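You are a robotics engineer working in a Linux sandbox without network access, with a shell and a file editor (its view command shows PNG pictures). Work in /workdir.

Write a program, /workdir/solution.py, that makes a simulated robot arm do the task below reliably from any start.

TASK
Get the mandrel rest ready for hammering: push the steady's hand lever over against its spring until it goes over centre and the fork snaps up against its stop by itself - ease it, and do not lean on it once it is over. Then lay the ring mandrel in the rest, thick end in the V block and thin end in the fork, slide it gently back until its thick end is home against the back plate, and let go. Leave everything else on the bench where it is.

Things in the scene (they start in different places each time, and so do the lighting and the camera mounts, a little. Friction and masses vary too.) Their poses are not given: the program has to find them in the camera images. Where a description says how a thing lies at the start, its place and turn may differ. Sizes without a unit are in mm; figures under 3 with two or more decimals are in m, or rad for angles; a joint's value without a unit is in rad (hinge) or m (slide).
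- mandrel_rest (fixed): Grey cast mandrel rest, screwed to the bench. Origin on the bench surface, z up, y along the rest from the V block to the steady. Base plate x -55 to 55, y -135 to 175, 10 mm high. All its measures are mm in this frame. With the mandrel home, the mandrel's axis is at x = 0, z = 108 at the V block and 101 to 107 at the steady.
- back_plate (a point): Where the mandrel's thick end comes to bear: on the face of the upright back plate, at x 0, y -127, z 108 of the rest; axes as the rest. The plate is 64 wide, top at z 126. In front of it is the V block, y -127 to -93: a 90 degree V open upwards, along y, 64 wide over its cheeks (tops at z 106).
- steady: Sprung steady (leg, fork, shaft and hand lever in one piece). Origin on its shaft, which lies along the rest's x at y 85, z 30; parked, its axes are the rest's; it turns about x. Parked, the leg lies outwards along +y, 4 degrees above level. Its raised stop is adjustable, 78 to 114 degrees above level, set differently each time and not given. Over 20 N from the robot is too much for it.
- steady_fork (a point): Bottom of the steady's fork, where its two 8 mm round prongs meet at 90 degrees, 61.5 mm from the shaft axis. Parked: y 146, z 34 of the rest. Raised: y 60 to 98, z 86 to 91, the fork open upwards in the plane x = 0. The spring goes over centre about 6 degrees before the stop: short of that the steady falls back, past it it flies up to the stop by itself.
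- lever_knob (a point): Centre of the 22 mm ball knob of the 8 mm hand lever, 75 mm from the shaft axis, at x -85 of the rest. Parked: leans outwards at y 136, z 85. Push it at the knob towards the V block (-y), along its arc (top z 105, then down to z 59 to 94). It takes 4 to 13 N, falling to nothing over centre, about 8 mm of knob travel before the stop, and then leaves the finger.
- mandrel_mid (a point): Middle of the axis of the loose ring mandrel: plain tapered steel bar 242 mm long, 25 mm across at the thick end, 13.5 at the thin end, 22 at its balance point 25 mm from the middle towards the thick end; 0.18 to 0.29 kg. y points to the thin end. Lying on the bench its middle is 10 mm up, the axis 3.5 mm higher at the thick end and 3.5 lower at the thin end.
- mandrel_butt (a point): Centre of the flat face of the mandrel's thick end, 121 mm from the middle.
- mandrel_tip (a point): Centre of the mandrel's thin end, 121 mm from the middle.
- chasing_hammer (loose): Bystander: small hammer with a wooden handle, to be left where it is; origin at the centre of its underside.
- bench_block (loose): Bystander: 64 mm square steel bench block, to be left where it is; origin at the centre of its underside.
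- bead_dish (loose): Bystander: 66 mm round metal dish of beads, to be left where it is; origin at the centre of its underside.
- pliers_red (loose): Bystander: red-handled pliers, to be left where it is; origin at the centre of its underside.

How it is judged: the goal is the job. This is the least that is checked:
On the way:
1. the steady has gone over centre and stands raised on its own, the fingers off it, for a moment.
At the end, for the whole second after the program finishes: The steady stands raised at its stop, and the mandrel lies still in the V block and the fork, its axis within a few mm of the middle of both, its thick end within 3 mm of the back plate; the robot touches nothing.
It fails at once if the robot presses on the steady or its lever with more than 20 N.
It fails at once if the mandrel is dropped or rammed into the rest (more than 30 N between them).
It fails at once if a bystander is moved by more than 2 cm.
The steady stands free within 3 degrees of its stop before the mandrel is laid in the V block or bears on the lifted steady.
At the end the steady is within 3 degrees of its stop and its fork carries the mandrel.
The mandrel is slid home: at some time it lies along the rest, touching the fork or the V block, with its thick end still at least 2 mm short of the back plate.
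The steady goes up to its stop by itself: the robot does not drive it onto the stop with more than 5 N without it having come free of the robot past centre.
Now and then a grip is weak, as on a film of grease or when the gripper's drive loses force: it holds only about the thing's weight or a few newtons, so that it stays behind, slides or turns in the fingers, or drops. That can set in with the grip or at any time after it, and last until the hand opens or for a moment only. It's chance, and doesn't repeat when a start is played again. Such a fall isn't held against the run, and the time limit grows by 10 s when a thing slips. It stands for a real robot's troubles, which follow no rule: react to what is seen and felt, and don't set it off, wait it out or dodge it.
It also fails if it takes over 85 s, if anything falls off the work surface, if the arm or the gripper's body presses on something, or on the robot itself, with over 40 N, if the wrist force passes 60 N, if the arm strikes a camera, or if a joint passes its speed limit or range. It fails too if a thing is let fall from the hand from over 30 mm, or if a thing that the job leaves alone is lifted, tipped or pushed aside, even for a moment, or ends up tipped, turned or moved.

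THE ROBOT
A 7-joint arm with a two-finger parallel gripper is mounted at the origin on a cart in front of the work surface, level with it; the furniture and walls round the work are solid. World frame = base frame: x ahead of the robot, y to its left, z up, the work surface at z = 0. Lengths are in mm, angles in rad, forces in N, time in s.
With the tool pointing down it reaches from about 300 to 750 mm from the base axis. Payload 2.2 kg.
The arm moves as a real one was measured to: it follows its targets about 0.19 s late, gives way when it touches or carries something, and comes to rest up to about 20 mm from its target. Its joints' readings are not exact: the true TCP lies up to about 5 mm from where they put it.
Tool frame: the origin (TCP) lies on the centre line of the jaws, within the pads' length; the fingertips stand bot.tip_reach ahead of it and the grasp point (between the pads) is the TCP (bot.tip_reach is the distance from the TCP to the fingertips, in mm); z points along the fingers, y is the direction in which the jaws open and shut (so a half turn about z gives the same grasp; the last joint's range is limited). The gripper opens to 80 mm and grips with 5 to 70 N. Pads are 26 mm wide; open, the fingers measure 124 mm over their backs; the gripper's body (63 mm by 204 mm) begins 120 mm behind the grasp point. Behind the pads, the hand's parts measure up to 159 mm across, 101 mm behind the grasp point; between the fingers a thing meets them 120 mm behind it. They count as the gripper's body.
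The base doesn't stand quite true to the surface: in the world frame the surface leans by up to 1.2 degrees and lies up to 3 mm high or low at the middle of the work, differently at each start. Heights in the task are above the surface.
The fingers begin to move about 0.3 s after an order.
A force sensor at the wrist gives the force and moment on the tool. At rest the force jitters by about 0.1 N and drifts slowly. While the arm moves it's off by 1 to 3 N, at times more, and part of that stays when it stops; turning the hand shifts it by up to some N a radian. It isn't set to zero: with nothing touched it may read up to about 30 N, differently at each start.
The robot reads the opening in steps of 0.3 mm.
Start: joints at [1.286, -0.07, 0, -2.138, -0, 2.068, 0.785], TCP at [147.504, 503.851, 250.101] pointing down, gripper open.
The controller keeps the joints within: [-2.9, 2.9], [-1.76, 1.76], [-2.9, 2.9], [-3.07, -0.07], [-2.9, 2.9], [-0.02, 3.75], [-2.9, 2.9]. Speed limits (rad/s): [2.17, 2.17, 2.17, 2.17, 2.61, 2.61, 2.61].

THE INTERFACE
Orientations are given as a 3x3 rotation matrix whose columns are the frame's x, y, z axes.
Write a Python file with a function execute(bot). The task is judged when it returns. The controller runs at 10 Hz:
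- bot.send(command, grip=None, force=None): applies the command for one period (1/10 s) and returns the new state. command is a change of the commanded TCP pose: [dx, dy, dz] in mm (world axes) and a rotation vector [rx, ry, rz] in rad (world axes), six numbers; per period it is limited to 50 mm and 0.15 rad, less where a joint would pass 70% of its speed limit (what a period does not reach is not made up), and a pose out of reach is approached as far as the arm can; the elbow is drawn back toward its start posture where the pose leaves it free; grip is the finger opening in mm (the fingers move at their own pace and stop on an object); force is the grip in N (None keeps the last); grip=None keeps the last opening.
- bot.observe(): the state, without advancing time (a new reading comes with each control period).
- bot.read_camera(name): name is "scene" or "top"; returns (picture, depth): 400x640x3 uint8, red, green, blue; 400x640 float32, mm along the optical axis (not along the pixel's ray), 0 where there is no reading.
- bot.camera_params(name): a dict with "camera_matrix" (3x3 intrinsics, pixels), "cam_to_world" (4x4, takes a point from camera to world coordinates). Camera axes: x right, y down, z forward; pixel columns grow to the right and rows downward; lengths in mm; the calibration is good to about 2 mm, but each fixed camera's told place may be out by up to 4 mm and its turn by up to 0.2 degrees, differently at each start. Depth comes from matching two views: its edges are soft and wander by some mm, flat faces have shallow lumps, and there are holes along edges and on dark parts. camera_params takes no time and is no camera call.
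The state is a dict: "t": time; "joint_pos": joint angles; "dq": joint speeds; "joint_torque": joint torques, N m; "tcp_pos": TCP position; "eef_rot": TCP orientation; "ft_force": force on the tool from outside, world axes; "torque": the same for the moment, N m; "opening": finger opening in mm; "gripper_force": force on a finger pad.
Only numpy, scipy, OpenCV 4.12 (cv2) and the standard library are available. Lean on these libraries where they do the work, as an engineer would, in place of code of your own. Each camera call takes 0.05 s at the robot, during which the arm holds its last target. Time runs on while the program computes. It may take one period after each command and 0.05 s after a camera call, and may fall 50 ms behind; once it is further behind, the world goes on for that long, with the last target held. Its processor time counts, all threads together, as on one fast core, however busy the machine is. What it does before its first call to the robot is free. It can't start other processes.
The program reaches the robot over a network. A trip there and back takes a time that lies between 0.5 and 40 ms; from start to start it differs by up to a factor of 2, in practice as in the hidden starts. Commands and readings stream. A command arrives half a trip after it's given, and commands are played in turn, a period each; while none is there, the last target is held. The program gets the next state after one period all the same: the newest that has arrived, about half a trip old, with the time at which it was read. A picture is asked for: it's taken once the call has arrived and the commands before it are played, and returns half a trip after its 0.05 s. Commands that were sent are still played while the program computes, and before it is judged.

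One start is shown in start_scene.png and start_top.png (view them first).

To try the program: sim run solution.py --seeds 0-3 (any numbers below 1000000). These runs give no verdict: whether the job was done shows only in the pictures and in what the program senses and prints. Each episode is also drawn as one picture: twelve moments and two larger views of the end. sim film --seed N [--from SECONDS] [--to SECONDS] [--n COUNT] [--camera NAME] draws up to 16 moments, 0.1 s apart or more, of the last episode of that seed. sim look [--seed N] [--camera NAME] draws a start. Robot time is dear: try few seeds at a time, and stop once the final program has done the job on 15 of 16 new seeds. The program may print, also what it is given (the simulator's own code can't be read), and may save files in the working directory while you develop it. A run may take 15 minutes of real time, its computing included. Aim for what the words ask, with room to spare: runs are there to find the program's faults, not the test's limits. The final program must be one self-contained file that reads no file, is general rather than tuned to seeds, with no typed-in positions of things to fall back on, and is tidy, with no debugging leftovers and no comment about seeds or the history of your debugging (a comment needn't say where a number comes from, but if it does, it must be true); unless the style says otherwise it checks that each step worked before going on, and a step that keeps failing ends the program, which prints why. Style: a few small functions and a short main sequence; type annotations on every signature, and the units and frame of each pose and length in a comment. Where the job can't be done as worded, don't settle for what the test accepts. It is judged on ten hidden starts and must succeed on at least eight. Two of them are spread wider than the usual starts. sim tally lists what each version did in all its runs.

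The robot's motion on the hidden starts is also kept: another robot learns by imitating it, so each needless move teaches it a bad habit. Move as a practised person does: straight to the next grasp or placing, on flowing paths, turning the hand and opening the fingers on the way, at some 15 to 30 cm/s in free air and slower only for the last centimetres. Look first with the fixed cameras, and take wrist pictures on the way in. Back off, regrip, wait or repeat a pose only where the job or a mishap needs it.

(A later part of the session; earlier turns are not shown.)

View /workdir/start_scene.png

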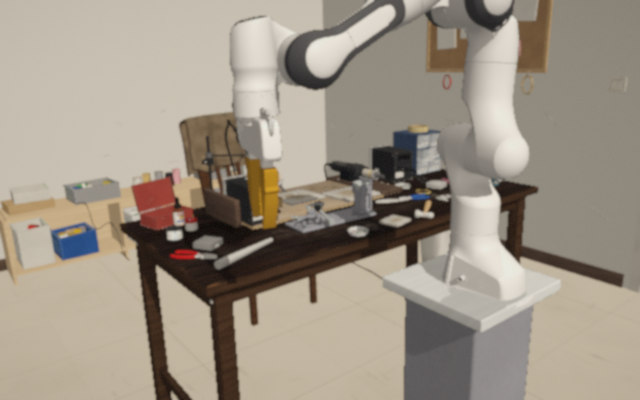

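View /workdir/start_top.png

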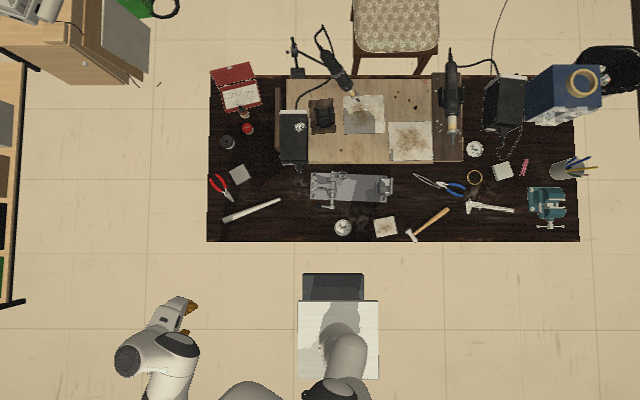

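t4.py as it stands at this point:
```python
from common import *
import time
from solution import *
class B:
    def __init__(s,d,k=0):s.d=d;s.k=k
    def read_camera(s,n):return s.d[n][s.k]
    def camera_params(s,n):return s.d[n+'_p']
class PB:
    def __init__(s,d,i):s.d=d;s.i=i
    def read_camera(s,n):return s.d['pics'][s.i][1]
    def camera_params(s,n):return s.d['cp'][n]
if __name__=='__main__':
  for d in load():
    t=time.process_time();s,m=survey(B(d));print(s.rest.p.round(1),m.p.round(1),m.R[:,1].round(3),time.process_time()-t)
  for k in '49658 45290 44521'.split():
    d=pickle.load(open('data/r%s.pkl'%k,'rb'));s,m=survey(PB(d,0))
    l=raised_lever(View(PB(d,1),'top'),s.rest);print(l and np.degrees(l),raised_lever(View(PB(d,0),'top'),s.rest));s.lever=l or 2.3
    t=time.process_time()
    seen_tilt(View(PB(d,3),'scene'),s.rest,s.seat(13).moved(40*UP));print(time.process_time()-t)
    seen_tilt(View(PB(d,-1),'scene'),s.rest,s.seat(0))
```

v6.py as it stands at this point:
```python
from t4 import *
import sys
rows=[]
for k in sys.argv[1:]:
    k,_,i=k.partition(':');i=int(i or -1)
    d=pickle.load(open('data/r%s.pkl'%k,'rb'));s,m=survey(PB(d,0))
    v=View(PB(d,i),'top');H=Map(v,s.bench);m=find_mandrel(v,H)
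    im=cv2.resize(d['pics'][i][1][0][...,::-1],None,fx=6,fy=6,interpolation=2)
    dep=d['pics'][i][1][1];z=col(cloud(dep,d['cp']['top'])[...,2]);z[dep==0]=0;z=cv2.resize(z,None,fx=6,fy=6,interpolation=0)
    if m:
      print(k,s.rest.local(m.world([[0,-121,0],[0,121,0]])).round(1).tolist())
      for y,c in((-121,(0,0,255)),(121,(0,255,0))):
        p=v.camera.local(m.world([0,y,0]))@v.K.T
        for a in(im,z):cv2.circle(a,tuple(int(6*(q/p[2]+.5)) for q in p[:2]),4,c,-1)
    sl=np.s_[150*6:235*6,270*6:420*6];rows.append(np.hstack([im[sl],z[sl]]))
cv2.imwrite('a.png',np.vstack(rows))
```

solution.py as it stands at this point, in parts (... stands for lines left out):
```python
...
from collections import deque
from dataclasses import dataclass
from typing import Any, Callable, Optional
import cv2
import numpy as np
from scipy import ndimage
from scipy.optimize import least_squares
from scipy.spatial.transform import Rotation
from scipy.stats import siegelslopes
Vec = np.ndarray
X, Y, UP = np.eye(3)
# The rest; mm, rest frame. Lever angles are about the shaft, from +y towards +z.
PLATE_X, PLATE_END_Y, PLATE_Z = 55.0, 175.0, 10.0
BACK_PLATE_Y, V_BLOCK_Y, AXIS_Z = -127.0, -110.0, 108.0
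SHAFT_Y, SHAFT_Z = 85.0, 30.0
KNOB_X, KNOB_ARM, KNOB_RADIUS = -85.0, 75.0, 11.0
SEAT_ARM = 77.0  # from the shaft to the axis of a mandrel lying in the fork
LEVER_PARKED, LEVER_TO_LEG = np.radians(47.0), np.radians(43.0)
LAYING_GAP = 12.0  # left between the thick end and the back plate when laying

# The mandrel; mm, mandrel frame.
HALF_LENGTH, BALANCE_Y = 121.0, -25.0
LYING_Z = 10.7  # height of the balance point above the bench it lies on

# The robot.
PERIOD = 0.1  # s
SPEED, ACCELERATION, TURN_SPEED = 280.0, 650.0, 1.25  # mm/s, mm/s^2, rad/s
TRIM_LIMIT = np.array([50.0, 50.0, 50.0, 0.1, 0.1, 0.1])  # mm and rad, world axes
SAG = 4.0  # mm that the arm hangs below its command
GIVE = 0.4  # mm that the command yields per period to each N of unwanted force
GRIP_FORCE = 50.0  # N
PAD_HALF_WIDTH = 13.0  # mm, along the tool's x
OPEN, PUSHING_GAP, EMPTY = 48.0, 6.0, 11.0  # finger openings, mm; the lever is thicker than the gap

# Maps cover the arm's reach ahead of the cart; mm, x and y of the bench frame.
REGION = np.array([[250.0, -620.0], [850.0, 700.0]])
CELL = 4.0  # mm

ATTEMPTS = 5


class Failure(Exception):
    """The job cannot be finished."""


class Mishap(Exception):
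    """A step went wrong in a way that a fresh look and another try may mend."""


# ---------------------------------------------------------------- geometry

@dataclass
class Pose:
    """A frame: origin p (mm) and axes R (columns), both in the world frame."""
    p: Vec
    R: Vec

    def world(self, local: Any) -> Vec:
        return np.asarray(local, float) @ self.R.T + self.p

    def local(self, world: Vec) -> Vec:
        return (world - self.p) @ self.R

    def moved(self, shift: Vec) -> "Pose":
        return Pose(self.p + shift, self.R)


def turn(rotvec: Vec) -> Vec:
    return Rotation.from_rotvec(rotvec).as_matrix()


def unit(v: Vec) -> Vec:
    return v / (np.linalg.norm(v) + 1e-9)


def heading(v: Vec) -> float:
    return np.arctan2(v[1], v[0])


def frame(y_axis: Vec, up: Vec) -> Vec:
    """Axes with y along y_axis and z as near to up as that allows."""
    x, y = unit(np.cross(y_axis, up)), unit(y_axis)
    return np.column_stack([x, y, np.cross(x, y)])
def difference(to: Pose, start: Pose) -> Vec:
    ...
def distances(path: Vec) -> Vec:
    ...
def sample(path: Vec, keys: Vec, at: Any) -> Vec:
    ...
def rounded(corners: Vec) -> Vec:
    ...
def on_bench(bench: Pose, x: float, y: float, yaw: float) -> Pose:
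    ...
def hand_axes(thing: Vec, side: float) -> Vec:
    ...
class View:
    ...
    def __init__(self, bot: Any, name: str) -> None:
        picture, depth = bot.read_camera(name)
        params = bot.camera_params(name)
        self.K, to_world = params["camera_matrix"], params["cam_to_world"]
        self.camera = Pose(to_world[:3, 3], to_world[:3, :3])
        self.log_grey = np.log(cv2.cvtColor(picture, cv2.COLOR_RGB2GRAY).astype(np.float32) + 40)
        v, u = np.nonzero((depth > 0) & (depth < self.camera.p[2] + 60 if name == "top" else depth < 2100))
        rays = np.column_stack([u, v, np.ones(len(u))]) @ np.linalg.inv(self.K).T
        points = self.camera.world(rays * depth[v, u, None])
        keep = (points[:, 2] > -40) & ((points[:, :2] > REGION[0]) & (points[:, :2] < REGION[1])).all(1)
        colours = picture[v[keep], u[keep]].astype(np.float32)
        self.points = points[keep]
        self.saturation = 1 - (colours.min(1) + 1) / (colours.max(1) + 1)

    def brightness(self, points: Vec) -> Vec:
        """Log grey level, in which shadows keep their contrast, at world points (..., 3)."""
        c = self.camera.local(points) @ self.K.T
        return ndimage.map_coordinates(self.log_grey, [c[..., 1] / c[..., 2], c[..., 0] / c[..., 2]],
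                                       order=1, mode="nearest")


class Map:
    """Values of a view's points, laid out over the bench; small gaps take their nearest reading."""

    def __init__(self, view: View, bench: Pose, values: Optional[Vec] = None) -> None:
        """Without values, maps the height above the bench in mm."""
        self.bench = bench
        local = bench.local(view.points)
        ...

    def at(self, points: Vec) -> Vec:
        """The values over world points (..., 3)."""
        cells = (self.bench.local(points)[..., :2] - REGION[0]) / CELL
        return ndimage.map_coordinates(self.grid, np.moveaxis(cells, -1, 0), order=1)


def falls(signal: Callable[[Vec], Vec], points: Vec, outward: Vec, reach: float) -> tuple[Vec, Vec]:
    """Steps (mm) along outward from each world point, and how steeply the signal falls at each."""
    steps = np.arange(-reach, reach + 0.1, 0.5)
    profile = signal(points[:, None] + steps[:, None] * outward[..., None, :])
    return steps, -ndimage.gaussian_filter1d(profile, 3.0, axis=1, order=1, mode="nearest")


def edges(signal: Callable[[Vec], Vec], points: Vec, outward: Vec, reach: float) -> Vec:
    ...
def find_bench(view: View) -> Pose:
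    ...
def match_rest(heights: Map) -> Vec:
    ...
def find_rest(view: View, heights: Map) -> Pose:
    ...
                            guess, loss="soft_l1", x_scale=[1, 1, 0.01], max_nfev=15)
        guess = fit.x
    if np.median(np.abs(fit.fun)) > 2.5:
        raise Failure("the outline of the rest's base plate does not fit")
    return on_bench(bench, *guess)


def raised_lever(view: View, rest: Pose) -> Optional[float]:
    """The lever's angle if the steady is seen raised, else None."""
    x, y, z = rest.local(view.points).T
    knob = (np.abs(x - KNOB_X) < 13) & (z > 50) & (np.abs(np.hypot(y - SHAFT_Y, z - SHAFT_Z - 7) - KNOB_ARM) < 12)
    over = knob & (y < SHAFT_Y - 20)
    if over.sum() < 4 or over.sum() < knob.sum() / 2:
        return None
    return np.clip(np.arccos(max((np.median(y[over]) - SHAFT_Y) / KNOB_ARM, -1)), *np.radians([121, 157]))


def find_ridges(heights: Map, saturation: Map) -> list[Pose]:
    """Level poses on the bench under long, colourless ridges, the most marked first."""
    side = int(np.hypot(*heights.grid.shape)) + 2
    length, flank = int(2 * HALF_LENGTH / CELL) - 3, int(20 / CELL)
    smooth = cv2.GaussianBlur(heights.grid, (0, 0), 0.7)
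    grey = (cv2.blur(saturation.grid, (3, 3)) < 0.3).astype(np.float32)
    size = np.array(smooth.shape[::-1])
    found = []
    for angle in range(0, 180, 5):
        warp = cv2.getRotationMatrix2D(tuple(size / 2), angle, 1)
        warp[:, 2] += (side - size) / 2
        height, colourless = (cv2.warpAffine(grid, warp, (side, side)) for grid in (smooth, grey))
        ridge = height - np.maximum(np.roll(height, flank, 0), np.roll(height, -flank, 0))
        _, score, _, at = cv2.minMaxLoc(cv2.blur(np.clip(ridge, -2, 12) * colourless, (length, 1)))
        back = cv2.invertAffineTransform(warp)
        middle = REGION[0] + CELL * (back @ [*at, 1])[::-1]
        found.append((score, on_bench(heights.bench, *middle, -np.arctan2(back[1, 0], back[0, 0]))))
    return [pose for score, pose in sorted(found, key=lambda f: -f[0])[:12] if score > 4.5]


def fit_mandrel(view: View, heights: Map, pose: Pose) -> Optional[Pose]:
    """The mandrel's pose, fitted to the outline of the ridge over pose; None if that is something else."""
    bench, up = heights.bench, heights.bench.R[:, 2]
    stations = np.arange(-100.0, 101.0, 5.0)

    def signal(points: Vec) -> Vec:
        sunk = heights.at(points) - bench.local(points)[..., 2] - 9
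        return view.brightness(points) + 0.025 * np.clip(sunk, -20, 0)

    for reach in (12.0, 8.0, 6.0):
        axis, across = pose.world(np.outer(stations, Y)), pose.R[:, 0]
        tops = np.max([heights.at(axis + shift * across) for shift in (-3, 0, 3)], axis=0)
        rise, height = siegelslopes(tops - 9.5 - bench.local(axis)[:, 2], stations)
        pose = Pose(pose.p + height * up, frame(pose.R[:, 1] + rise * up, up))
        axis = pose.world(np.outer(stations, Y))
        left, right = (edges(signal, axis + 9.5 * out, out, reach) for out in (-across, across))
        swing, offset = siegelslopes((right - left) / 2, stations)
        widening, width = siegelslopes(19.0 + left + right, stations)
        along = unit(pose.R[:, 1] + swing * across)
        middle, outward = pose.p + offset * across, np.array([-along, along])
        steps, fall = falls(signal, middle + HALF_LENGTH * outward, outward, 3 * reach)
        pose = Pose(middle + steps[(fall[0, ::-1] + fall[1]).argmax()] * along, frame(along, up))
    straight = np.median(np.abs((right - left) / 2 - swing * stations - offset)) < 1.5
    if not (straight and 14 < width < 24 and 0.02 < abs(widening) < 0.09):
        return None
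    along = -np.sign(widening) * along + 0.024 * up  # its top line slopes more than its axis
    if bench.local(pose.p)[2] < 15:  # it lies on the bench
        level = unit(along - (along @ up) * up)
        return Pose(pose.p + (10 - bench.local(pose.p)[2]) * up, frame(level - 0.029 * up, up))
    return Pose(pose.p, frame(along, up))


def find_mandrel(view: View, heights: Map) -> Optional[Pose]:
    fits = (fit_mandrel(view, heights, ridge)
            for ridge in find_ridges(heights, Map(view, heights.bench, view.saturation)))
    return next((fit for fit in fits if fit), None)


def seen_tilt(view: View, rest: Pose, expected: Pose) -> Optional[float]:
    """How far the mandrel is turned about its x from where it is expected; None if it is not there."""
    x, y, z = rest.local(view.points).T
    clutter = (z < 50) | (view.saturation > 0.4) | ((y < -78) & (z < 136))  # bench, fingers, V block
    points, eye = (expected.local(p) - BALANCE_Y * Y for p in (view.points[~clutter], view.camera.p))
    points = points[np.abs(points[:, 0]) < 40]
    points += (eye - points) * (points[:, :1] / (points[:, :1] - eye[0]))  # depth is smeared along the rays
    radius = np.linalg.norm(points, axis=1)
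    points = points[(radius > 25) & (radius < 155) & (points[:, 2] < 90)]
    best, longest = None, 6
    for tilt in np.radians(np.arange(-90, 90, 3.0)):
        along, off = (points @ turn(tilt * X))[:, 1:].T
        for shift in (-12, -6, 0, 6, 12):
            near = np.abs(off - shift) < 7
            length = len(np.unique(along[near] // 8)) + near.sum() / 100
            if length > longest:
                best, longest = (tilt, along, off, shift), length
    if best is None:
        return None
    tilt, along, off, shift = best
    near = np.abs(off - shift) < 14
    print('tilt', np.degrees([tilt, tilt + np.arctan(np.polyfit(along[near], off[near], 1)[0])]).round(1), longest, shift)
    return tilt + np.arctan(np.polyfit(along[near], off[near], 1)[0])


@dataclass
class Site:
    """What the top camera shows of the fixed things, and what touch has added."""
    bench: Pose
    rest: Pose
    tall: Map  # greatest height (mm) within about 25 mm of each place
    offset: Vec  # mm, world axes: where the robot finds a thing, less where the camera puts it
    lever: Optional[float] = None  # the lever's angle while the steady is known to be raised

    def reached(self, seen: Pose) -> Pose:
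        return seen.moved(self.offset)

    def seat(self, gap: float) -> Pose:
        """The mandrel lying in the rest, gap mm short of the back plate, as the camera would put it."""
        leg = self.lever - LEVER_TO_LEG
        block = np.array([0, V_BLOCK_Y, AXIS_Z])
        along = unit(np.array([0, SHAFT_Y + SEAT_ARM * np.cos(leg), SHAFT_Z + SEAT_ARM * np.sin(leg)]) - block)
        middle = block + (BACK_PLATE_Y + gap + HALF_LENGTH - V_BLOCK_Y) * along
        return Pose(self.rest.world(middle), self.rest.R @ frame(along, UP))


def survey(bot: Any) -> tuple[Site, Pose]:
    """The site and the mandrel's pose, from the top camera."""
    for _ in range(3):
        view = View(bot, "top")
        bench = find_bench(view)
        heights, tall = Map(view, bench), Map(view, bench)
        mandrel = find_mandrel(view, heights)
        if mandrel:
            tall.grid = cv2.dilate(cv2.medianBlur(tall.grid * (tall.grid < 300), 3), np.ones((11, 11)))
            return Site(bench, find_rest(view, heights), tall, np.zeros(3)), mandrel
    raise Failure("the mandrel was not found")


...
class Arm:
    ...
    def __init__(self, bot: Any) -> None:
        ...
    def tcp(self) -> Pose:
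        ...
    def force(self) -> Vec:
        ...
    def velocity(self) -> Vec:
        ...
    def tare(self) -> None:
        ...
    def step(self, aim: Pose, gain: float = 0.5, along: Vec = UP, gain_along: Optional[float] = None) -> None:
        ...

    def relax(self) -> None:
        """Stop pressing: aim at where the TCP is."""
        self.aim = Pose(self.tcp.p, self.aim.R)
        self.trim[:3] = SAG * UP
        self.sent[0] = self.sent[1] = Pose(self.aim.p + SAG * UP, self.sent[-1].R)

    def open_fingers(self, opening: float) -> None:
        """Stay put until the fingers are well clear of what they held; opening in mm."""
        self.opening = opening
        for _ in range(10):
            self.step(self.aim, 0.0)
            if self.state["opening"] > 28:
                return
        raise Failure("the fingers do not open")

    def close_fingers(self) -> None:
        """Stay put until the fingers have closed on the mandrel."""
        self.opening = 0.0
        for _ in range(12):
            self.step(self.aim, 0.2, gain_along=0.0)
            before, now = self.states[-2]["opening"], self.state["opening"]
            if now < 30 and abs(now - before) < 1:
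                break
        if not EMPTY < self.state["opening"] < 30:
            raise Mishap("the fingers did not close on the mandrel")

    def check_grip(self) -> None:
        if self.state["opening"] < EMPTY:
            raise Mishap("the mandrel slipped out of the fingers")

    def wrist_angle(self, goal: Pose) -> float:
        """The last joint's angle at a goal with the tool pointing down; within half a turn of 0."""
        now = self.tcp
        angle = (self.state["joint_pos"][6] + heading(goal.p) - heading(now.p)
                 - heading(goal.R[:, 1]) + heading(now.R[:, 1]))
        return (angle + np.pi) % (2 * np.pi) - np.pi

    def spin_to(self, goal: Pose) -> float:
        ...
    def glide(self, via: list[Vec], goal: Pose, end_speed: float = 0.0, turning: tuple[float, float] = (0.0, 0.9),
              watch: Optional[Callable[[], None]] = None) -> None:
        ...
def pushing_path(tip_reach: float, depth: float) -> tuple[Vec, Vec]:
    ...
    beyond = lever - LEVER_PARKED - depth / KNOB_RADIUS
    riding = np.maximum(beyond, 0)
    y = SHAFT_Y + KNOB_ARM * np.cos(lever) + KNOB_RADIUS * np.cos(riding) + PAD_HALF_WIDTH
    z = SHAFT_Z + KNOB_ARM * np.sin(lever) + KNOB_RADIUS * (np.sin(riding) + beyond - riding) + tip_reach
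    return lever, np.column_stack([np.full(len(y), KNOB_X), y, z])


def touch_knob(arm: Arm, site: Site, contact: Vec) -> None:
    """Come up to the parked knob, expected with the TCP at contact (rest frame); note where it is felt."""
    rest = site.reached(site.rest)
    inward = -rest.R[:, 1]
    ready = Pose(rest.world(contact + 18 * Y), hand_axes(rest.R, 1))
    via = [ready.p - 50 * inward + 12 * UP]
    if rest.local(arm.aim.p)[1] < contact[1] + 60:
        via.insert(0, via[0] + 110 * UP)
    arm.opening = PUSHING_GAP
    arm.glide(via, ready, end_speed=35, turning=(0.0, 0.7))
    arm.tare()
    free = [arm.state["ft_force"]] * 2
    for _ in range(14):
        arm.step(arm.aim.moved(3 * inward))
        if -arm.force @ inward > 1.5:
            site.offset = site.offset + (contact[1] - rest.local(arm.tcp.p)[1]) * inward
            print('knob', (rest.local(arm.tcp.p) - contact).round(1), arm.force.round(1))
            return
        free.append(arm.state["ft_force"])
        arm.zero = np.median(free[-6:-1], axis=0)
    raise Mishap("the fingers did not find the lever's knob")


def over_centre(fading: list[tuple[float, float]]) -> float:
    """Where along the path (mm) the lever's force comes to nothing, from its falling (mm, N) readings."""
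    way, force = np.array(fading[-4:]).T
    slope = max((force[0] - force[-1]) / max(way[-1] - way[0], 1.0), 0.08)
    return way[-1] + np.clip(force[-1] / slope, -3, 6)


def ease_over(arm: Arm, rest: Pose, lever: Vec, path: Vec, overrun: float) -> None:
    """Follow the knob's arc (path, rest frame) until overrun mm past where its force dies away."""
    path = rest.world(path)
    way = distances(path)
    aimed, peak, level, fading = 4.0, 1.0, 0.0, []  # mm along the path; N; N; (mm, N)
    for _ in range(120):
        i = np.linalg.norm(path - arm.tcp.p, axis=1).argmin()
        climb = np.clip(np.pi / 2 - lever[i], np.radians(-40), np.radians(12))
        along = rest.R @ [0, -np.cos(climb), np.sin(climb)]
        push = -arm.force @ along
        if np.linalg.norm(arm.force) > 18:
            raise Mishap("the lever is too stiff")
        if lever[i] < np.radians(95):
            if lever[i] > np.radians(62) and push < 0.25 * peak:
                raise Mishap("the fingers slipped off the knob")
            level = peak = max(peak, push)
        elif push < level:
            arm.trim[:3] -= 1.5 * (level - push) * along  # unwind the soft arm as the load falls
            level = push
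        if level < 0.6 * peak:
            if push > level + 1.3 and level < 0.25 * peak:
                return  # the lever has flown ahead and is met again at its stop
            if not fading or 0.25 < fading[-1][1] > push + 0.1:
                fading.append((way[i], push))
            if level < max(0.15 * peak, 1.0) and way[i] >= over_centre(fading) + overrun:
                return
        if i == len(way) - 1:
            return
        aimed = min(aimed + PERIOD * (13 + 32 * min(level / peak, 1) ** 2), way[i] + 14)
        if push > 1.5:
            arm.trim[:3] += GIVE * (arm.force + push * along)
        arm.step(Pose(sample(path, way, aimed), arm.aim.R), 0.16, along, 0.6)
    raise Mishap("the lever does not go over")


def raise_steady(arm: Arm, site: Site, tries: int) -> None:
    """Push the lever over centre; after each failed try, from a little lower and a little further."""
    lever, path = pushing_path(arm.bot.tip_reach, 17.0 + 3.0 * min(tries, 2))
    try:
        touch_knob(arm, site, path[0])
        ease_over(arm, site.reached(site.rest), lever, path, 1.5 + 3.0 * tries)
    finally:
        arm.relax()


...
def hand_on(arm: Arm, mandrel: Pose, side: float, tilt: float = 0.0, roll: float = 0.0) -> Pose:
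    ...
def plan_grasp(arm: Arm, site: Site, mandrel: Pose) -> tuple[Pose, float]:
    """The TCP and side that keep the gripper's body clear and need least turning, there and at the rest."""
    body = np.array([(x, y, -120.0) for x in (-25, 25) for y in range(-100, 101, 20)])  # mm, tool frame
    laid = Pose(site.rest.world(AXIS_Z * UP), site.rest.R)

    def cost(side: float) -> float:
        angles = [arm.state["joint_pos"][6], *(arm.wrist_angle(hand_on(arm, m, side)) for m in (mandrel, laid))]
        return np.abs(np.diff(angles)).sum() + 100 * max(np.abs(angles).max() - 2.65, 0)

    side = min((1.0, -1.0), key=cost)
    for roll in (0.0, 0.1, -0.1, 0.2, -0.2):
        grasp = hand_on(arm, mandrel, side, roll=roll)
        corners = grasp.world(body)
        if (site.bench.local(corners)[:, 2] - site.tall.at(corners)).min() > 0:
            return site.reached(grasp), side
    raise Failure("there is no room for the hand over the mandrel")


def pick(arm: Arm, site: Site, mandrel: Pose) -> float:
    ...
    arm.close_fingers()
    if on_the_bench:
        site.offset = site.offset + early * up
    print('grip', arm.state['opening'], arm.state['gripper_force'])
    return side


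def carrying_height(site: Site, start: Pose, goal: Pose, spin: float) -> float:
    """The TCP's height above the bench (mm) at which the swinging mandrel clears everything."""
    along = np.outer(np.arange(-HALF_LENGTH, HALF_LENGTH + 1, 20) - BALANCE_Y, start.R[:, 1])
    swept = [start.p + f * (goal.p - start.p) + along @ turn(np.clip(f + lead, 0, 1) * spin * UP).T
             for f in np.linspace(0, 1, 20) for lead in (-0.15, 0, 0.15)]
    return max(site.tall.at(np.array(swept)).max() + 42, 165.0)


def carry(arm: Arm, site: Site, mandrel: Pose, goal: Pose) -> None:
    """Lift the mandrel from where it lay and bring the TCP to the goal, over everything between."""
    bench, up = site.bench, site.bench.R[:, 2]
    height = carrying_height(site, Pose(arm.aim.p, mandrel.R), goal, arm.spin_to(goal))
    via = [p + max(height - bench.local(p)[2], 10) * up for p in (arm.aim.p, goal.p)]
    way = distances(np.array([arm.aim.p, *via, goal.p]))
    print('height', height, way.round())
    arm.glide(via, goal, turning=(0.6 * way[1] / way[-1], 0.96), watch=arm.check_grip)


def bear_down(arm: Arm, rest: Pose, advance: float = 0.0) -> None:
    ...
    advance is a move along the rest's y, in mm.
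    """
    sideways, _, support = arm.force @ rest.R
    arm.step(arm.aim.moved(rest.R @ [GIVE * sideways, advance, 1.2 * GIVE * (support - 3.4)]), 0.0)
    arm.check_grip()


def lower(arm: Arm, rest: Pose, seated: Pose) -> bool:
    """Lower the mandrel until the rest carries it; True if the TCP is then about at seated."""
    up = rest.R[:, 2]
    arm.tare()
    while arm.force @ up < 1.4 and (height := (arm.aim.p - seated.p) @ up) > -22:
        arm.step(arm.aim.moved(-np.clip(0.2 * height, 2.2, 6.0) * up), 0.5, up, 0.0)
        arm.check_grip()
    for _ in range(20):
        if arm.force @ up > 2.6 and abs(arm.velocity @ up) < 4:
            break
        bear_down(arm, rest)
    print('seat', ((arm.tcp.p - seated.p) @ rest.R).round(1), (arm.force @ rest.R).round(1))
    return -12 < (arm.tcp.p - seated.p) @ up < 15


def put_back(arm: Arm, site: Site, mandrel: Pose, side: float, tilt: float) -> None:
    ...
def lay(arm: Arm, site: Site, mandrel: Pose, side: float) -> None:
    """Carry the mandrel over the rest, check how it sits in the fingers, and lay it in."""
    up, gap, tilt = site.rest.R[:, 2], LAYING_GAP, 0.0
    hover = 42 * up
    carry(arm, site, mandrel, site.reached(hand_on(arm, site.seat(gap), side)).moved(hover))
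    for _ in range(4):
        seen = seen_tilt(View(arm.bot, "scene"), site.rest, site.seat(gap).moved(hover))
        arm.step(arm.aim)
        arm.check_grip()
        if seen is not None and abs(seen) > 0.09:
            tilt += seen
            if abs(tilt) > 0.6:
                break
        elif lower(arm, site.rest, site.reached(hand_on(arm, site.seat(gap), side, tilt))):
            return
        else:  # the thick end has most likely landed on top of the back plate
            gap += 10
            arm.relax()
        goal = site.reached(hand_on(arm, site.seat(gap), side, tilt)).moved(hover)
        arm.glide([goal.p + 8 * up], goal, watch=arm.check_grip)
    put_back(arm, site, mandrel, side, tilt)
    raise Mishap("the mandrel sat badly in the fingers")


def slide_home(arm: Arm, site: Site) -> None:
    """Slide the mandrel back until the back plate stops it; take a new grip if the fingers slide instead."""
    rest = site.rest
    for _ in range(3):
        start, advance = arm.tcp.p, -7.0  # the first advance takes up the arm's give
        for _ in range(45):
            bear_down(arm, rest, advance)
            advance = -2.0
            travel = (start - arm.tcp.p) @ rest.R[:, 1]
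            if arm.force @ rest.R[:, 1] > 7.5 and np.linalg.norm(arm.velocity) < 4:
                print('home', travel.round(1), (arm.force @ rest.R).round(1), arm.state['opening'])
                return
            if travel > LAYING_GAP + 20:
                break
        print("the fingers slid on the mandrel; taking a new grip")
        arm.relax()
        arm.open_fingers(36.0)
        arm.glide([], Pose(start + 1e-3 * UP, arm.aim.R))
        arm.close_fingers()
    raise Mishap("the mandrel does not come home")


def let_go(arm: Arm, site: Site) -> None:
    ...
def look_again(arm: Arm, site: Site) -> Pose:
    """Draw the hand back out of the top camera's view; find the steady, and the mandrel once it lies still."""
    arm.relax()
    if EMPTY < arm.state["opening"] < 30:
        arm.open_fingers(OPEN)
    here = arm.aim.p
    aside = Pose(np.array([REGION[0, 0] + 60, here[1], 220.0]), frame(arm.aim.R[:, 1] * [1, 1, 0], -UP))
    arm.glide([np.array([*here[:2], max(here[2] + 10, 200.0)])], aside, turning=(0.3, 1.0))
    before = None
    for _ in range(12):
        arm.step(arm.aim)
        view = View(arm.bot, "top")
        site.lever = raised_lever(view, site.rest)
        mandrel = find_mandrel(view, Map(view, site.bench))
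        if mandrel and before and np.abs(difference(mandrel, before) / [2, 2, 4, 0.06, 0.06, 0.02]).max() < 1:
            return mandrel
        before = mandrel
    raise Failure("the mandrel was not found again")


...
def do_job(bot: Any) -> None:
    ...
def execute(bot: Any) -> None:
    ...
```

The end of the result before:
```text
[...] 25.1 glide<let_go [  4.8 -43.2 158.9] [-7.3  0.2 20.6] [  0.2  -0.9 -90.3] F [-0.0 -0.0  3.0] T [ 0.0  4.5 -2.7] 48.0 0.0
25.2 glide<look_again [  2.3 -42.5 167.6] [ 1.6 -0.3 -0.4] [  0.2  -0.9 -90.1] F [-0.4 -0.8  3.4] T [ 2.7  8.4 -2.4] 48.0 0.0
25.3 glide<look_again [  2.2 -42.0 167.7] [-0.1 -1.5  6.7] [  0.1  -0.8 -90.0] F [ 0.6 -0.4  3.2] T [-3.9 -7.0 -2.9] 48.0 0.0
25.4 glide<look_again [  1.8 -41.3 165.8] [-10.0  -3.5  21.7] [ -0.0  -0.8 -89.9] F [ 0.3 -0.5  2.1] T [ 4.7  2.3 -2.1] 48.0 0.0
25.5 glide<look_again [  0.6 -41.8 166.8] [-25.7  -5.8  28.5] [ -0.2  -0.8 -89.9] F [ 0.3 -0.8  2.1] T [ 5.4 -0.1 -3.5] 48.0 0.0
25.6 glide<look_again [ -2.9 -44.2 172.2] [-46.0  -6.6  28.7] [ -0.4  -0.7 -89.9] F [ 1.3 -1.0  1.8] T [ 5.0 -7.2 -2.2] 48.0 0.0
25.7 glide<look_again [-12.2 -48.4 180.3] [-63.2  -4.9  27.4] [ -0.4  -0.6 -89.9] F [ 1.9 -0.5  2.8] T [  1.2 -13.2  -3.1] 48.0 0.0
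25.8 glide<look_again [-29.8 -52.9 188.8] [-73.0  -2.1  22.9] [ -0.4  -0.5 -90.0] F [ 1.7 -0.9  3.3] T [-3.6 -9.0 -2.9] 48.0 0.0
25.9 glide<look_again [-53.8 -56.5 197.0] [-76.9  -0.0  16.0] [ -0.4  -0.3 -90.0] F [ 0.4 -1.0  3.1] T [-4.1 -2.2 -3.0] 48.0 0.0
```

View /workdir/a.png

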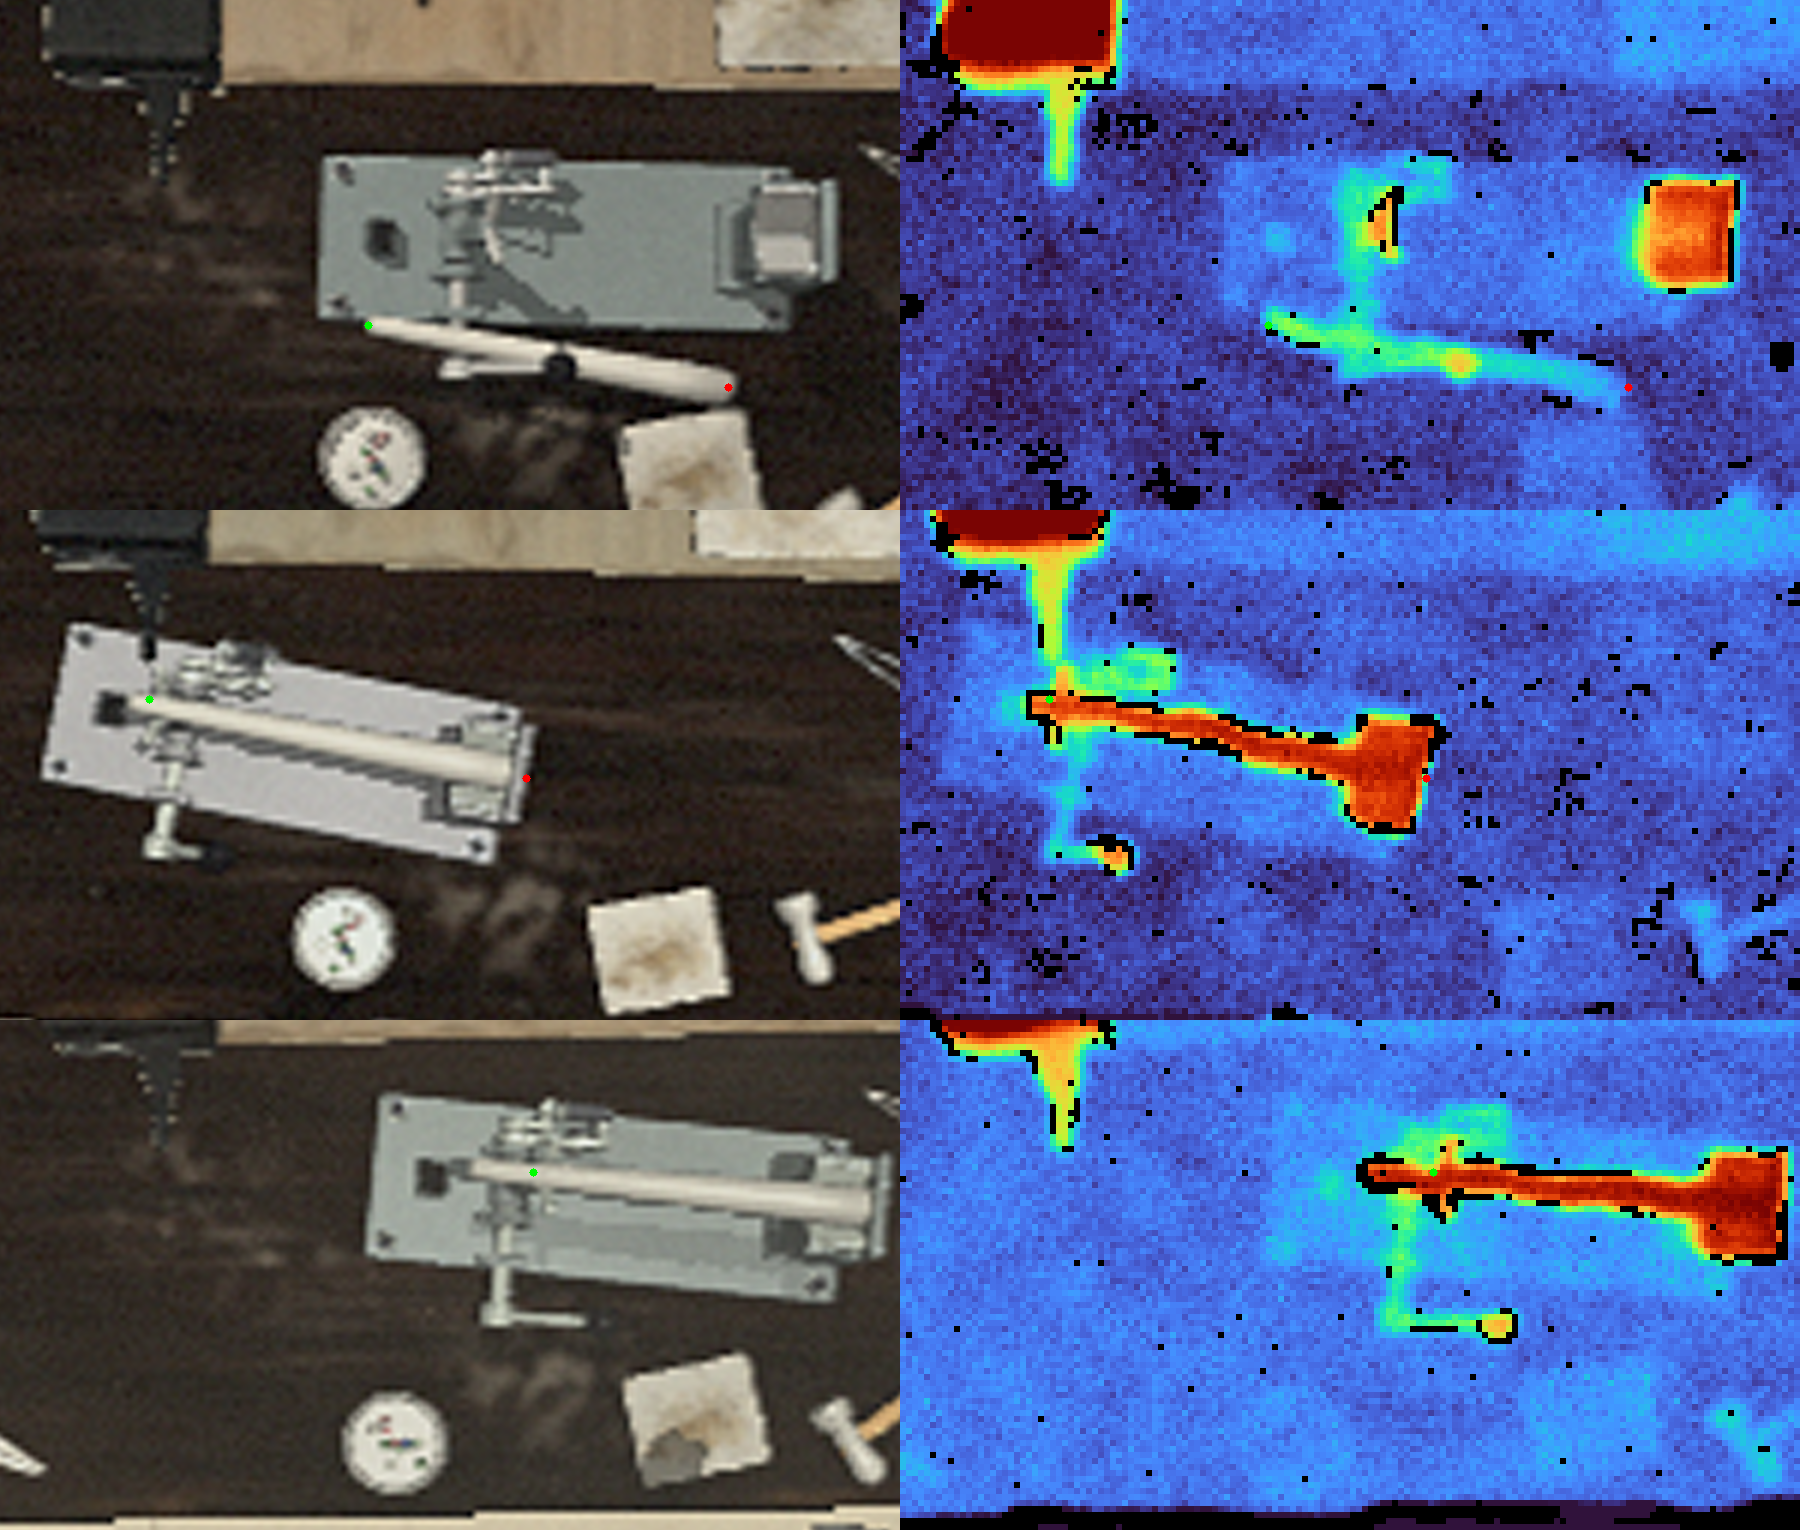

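```bash
cd /workdir; python3 - <<'E'
import re
s=open('solution.py').read()
def rep(a,b):
    global s
    assert s.count(a)==1,(s.count(a),a)
    s=s.replace(a,b)
def block(a,b,new):
    global s
    i=s.index(a);j=s.index(b,i);s=s[:i]+new+s[j:]
s=re.sub(r"(?m)^ *print\('.*\n","",s)
rep('''(depth < self.camera.p[2] + 60 if name == "top" else depth < 2100))''','(depth < MAX_DEPTH))')
rep('CELL = 4.0  # mm\n','CELL = 4.0  # mm\nMAX_DEPTH = 2080.0  # mm from a camera; further readings are floor and walls\n')
block('class Map:','def falls(','''@dataclass
class Map:
    """A grid of values over REGION of the bench."""
    bench: Pose
    grid: Vec

    def at(self, points: Vec) -> Vec:
        """The values over world points (..., 3)."""
        cells = (self.bench.local(points)[..., :2] - REGION[0]) / CELL
        return ndimage.map_coordinates(self.grid, np.moveaxis(cells, -1, 0), order=1)


def map_of(view: View, bench: Pose, values: Optional[Vec] = None) -> Map:
    """A map of one value per point of a view, by default its height (mm); small gaps are filled."""
    local = bench.local(view.points)
    values = local[:, 2] if values is None else values
    shape = ((REGION[1] - REGION[0]) / CELL).astype(int) + 1
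    cells = np.clip(np.rint((local[:, :2] - REGION[0]) / CELL).astype(int), 0, shape - 1)
    grid = np.full(shape, np.nan, np.float32)
    order = np.argsort(local[:, 2])
    grid[tuple(cells[order].T)] = values[order]
    gap, nearest = ndimage.distance_transform_edt(np.isnan(grid), return_indices=True)
    return Map(bench, np.where(gap <= 3, grid[tuple(nearest)], 0).astype(np.float32))


''')
block('def raised_lever(','def find_ridges(','''def seen_parked(view: View, rest: Pose) -> bool:
    """Whether the lever's knob shows at its parked place."""
    knob = [KNOB_X, SHAFT_Y + KNOB_ARM * np.cos(LEVER_PARKED), SHAFT_Z + KNOB_ARM * np.sin(LEVER_PARKED)]
    return np.count_nonzero(np.linalg.norm(rest.local(view.points) - knob, axis=1) < KNOB_RADIUS + 6) >= 4


''')
rep('def fit_mandrel(view: View, heights: Map, pose: Pose)','def fit_mandrel(view: View, heights: Map, rest: Pose, pose: Pose)')
rep('''        pose = Pose(middle + steps[(fall[0, ::-1] + fall[1]).argmax()] * along, frame(along, up))
''','''        x, y, z = np.moveaxis(rest.local(middle + (HALF_LENGTH + steps)[:, None, None] * outward), -1, 0)
        in_back_plate = np.maximum(BACK_PLATE_Y - y, 0) * ((np.abs(x) < 32) & (np.abs(z - AXIS_Z) < 15))
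        fall -= 0.1 * in_back_plate.T
        pose = Pose(middle + steps[(fall[0, ::-1] + fall[1]).argmax()] * along, frame(along, up))
''')
block('def find_mandrel(','def seen_tilt(','''def find_mandrel(view: View, heights: Map, rest: Pose) -> Optional[Pose]:
    ridges = find_ridges(heights, map_of(view, heights.bench, view.saturation))
    return next(filter(None, (fit_mandrel(view, heights, rest, ridge) for ridge in ridges)), None)


''')
rep('''    tall: Map  # greatest height (mm) within about 25 mm of each place
''','''    heights: Map  # mm above the bench, at the latest look
    tall: Map  # greatest height (mm) within about 20 mm of each place, at the start
''')
rep('''    def reached(self, seen: Pose) -> Pose:
''','''    def reached(self, seen: Pose) -> Pose:
        """Where the robot's readings put a pose that the camera gave."""
''')
block('        heights, tall = Map','    raise Failure("the mandrel was not found")','''        heights = map_of(view, bench)
        rest = find_rest(view, heights)
        mandrel = find_mandrel(view, heights, rest)
        if mandrel:
            below_arm = heights.grid * (heights.grid < 300)
            tall = Map(bench, cv2.dilate(cv2.medianBlur(below_arm, 3), np.ones((11, 11))))
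            return Site(bench, rest, heights, tall, np.zeros(3)), mandrel
''')
block('    def open_fingers(','    def check_grip(','''    def open_fingers(self, opening: float) -> None:
        """Stay put until the fingers are clear of what they held; opening in mm."""
        self.opening = opening
        for _ in range(10):
            self.step(self.aim, 0.0)
            if self.state["opening"] > 28:
                return
        raise Failure("the fingers do not open")

    def close_fingers(self) -> None:
        """Stay put until the fingers hold the mandrel; a grip that feels weak is taken again."""
        for _ in range(3):
            self.opening = 0.0
            for _ in range(12):
                self.step(self.aim, 0.2, gain_along=0.0)
                before, now = self.states[-2]["opening"], self.state["opening"]
                if now < 30 and abs(now - before) < 1:
                    break
            if not EMPTY < self.state["opening"] < 30:
                raise Mishap("the fingers did not close on the mandrel")
            if self.state["gripper_force"] > 0.4 * GRIP_FORCE:
                return
            print("the grip is weak; taking it again")
            self.open_fingers(36.0)
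        raise Mishap("the grip stays weak")

''')
block('    free = [arm.state','def over_centre(','''    free, felt = [arm.state["ft_force"]] * 2, None
    for _ in range(15):
        arm.step(arm.aim.moved(3 * inward))
        beyond = contact[1] - rest.local(arm.tcp.p)[1]  # mm
        if -arm.force @ inward < 1.5 or beyond < -14:
            free.append(arm.state["ft_force"])
            arm.zero, felt = np.median(free[-6:-1], axis=0), None
        elif felt is None:
            felt = beyond
        else:
            site.offset = site.offset + felt * inward
            return
    raise Mishap("the fingers did not find the lever's knob")


''')
rep('''overrun: float) -> None:
    """Follow the knob's arc (path, rest frame) until overrun mm past where its force dies away."""''','''overrun: float) -> float:
    """Follow the knob's arc (path, rest frame) to overrun mm past where its force dies away.

    Returns the lever angle that the fingers have reached.
    """''')
rep('aimed, peak, level, fading = 4.0,','aimed, peak, level, fading = 6.0,')
rep("return  # the lever has flown","return lever[i]  # the lever has flown")
rep('''+ overrun:
                return
        if i == len(way) - 1:
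            return
''','''+ overrun:
                return lever[i]
        if i == len(way) - 1:
            return lever[i]
''')
block('    try:\n        touch_knob','\n\n# ------','''    touch_knob(arm, site, path[0])
    reached = ease_over(arm, site.reached(site.rest), lever, path, 1.5 + 3.0 * tries)
    arm.relax()
    site.lever = np.clip(reached + np.radians(5), *LEVER_RAISED)
''')
rep('LAYING_GAP = ','LEVER_RAISED = np.radians([78.0, 114.0]) + LEVER_TO_LEG  # range of its stop\nLAYING_GAP = ')
block('    side = min((1.0','def carrying_height','''    def crowding(grasp: Pose) -> int:
        points = grasp.world(body)
        return np.count_nonzero(site.bench.local(points)[:, 2] < site.tall.at(points))

    side = min((1.0, -1.0), key=cost)
    grasps = [hand_on(arm, mandrel, side, roll=roll) for roll in (0.0, 0.1, -0.1, 0.2, -0.2)]
    return site.reached(min(grasps, key=crowding)), side


def descend(arm: Arm, grasp: Pose, overshoot: float) -> bool:
    """Go down along the fingers to overshoot mm past the grasp; True if they touch something first."""
    back = -grasp.R[:, 2]
    arm.tare()
    while (height := (arm.aim.p - grasp.p) @ back) > -overshoot:
        off_centre = abs(grasp.local(arm.tcp.p)[1]) > 4
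        arm.step(arm.aim.moved(-(1.5 if off_centre else np.clip(0.25 * height, 2.4, 5.5)) * back), 0.5, back, 0.0)
        high = (arm.tcp.p - grasp.p) @ back > 15
        if arm.force @ back > (4.5 if high else 2.8):
            return True
        if high:
            arm.tare()
    return False


def pick(arm: Arm, site: Site, mandrel: Pose) -> float:
    """Grip the mandrel where it lies, checking on the steady meanwhile. Returns the hand's side."""
    grasp, side = plan_grasp(arm, site, mandrel)
    back, up = -grasp.R[:, 2], site.bench.R[:, 2]
    height = site.bench.local(mandrel.p)[2]
    on_the_bench = height < 15
    clear = arm.aim.p + max(170 - site.bench.local(arm.aim.p)[2], 1) * up
    above = grasp.p + max(135 - height, 60) * back
    arm.opening = OPEN
    arm.glide([clear + 20 * unit(above - clear), above], grasp.moved(30 * back), end_speed=55, turning=(0.15, 0.7))
    touched = descend(arm, grasp, 20.0 if on_the_bench else 4.0)
    early = (arm.tcp.p - grasp.p) @ up  # mm
    if touched:
        arm.aim, arm.trim[2] = grasp.moved((early + 2) * up), SAG
    arm.opening = 0.0
    arm.step(arm.aim, 0.0)
    if seen_parked(View(arm.bot, "top"), site.rest):  # looked at while the fingers start to move
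        raise Mishap("the steady did not stay up")
    arm.close_fingers()
    if touched and on_the_bench:
        site.offset = site.offset + early * up
    return side


def sidestep(site: Site, mandrel: Pose) -> Optional[Vec]:
    """A move (mm, world axes) that takes the mandrel out from under what overhangs it, if anything does."""
    near = np.array([(x, y, 0.0) for x in range(-16, 17, 4) for y in range(-124, 125, 4)])  # mandrel frame
    points = mandrel.world(near)
    rise = site.heights.at(points) - site.bench.local(points)[:, 2]
    over = (rise > 32) & (rise < 200)
    if over.sum() < 5:
        return None
    away = -np.copysign(30.0, near[over, 0].mean())
    return away * mandrel.R[:, 0] + np.clip(np.median(rise[over]) - 42, 5, 30) * UP


''')
rep('''    height = carrying_height(''','''    if (step := sidestep(site, mandrel)) is not None:
        arm.glide([arm.aim.p + step[2] * UP], arm.aim.moved(step), end_speed=40, watch=arm.check_grip)
    height = carrying_height(''')
rep('''seated: Pose) -> bool:
    """Lower the mandrel until the rest carries it; True if the TCP is then about at seated."""''','''seated: Pose) -> float:
    """Lower the mandrel until the rest carries it; returns the TCP's height (mm) above seated."""''')
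rep('''    for _ in range(20):
        if arm.force @ up > 2.6 and abs(arm.velocity @ up) < 4:
            break
        bear_down(arm, rest)
    return -12 < (arm.tcp.p - seated.p) @ up < 15
''','''    for _ in range(35):
        height = (arm.tcp.p - seated.p) @ up
        if height < -16 or (arm.force @ up > 2.6 and abs(arm.velocity @ up) < 4):
            break
        bear_down(arm, rest)
    return height
''')
block('    up, gap, tilt = site','def slide_home(','''    up, gap, tilt = site.rest.R[:, 2], LAYING_GAP, 0.0
    hover = 42 * up
    level = site.reached(hand_on(arm, site.seat(gap), side))
    carry(arm, site, mandrel, level.moved(hover))
    for _ in range(6):
        seen = seen_tilt(View(arm.bot, "scene"), site.rest, site.seat(gap).moved(hover))
        arm.step(arm.aim)
        arm.check_grip()
        if seen is not None and abs(seen) > 0.12:
            tilt = seen + difference(level, arm.tcp)[3:] @ site.rest.R[:, 0]
            if abs(tilt) > 0.6:
                break
        else:
            height = lower(arm, site.rest, site.reached(hand_on(arm, site.seat(gap), side, tilt)))
            if abs(height) < 12:
                return
            gap += np.copysign(11, height)  # too high: on top of the back plate; too low: short of the V block
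            arm.relax()
        goal = site.reached(hand_on(arm, site.seat(gap), side, tilt)).moved(hover)
        arm.glide([goal.p + 8 * up], goal, watch=arm.check_grip)
    put_back(arm, site, mandrel, side, tilt)
    raise Mishap("the mandrel sat badly in the fingers")


''')
rep("Pose(start + 1e-3 * UP, arm.aim.R)","Pose(start, arm.aim.R)")
rep('''    if EMPTY < arm.state["opening"] < 30:
        arm.open_fingers(OPEN)
''','''    if arm.opening == 0 and arm.state["opening"] > EMPTY:
        arm.open_fingers(OPEN)
''')
rep('''        site.lever = raised_lever(view, site.rest)
        mandrel = find_mandrel(view, Map(view, site.bench))
''','''        if seen_parked(view, site.rest):
            site.lever = None
        site.heights = map_of(view, site.bench)
        mandrel = find_mandrel(view, site.heights, site.rest)
''')
open('solution.py','w').write(s)
E
sed -i 's/H=Map(v,s.bench);m=find_mandrel(v,H)/H=map_of(v,s.bench);m=find_mandrel(v,H,s.rest)/' v6.py
cat > t5.py <<'E'
from t4 import *
for f in sorted(glob.glob('data/r*.pkl')):
    d=pickle.load(open(f,'rb'));s,m=survey(PB(d,0));out=[]
    knob=[KNOB_X,136.1,84.9]
    for i,p in enumerate(d['pics']):
        if p[0]=='top' and i<3: v=View(PB(d,i),'top');out.append(int((np.linalg.norm(s.rest.local(v.points)-knob,axis=1)<17).sum()))
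    print(f,out,sidestep(s,m),end=' ')
    if d['log'][-1].get('who','').startswith('look'):
        v=View(PB(d,-1),'top');s.heights=map_of(v,s.bench);m=find_mandrel(v,s.heights,s.rest);print(s.rest.local(m.world([[0,-121,0],[0,121,0]])).round(1).tolist(),sidestep(s,m),end='')
    print()
E
export OMP_NUM_THREADS=1 OPENBLAS_NUM_THREADS=1; python3 t5.py
```

```text
data/r43583.pkl [7, 0] None 
Traceback (most recent call last):
  File "/workdir/t5.py", line 9, in <module>
    v=View(PB(d,-1),'top');s.heights=map_of(v,s.bench);m=find_mandrel(v,s.heights,s.rest);print(s.rest.local(m.world([[0,-121,0],[0,121,0]])).round(1).tolist(),sidestep(s,m),end='')
                                                                                                             ^^^^^^^
AttributeError: 'NoneType' object has no attribute 'world'
```

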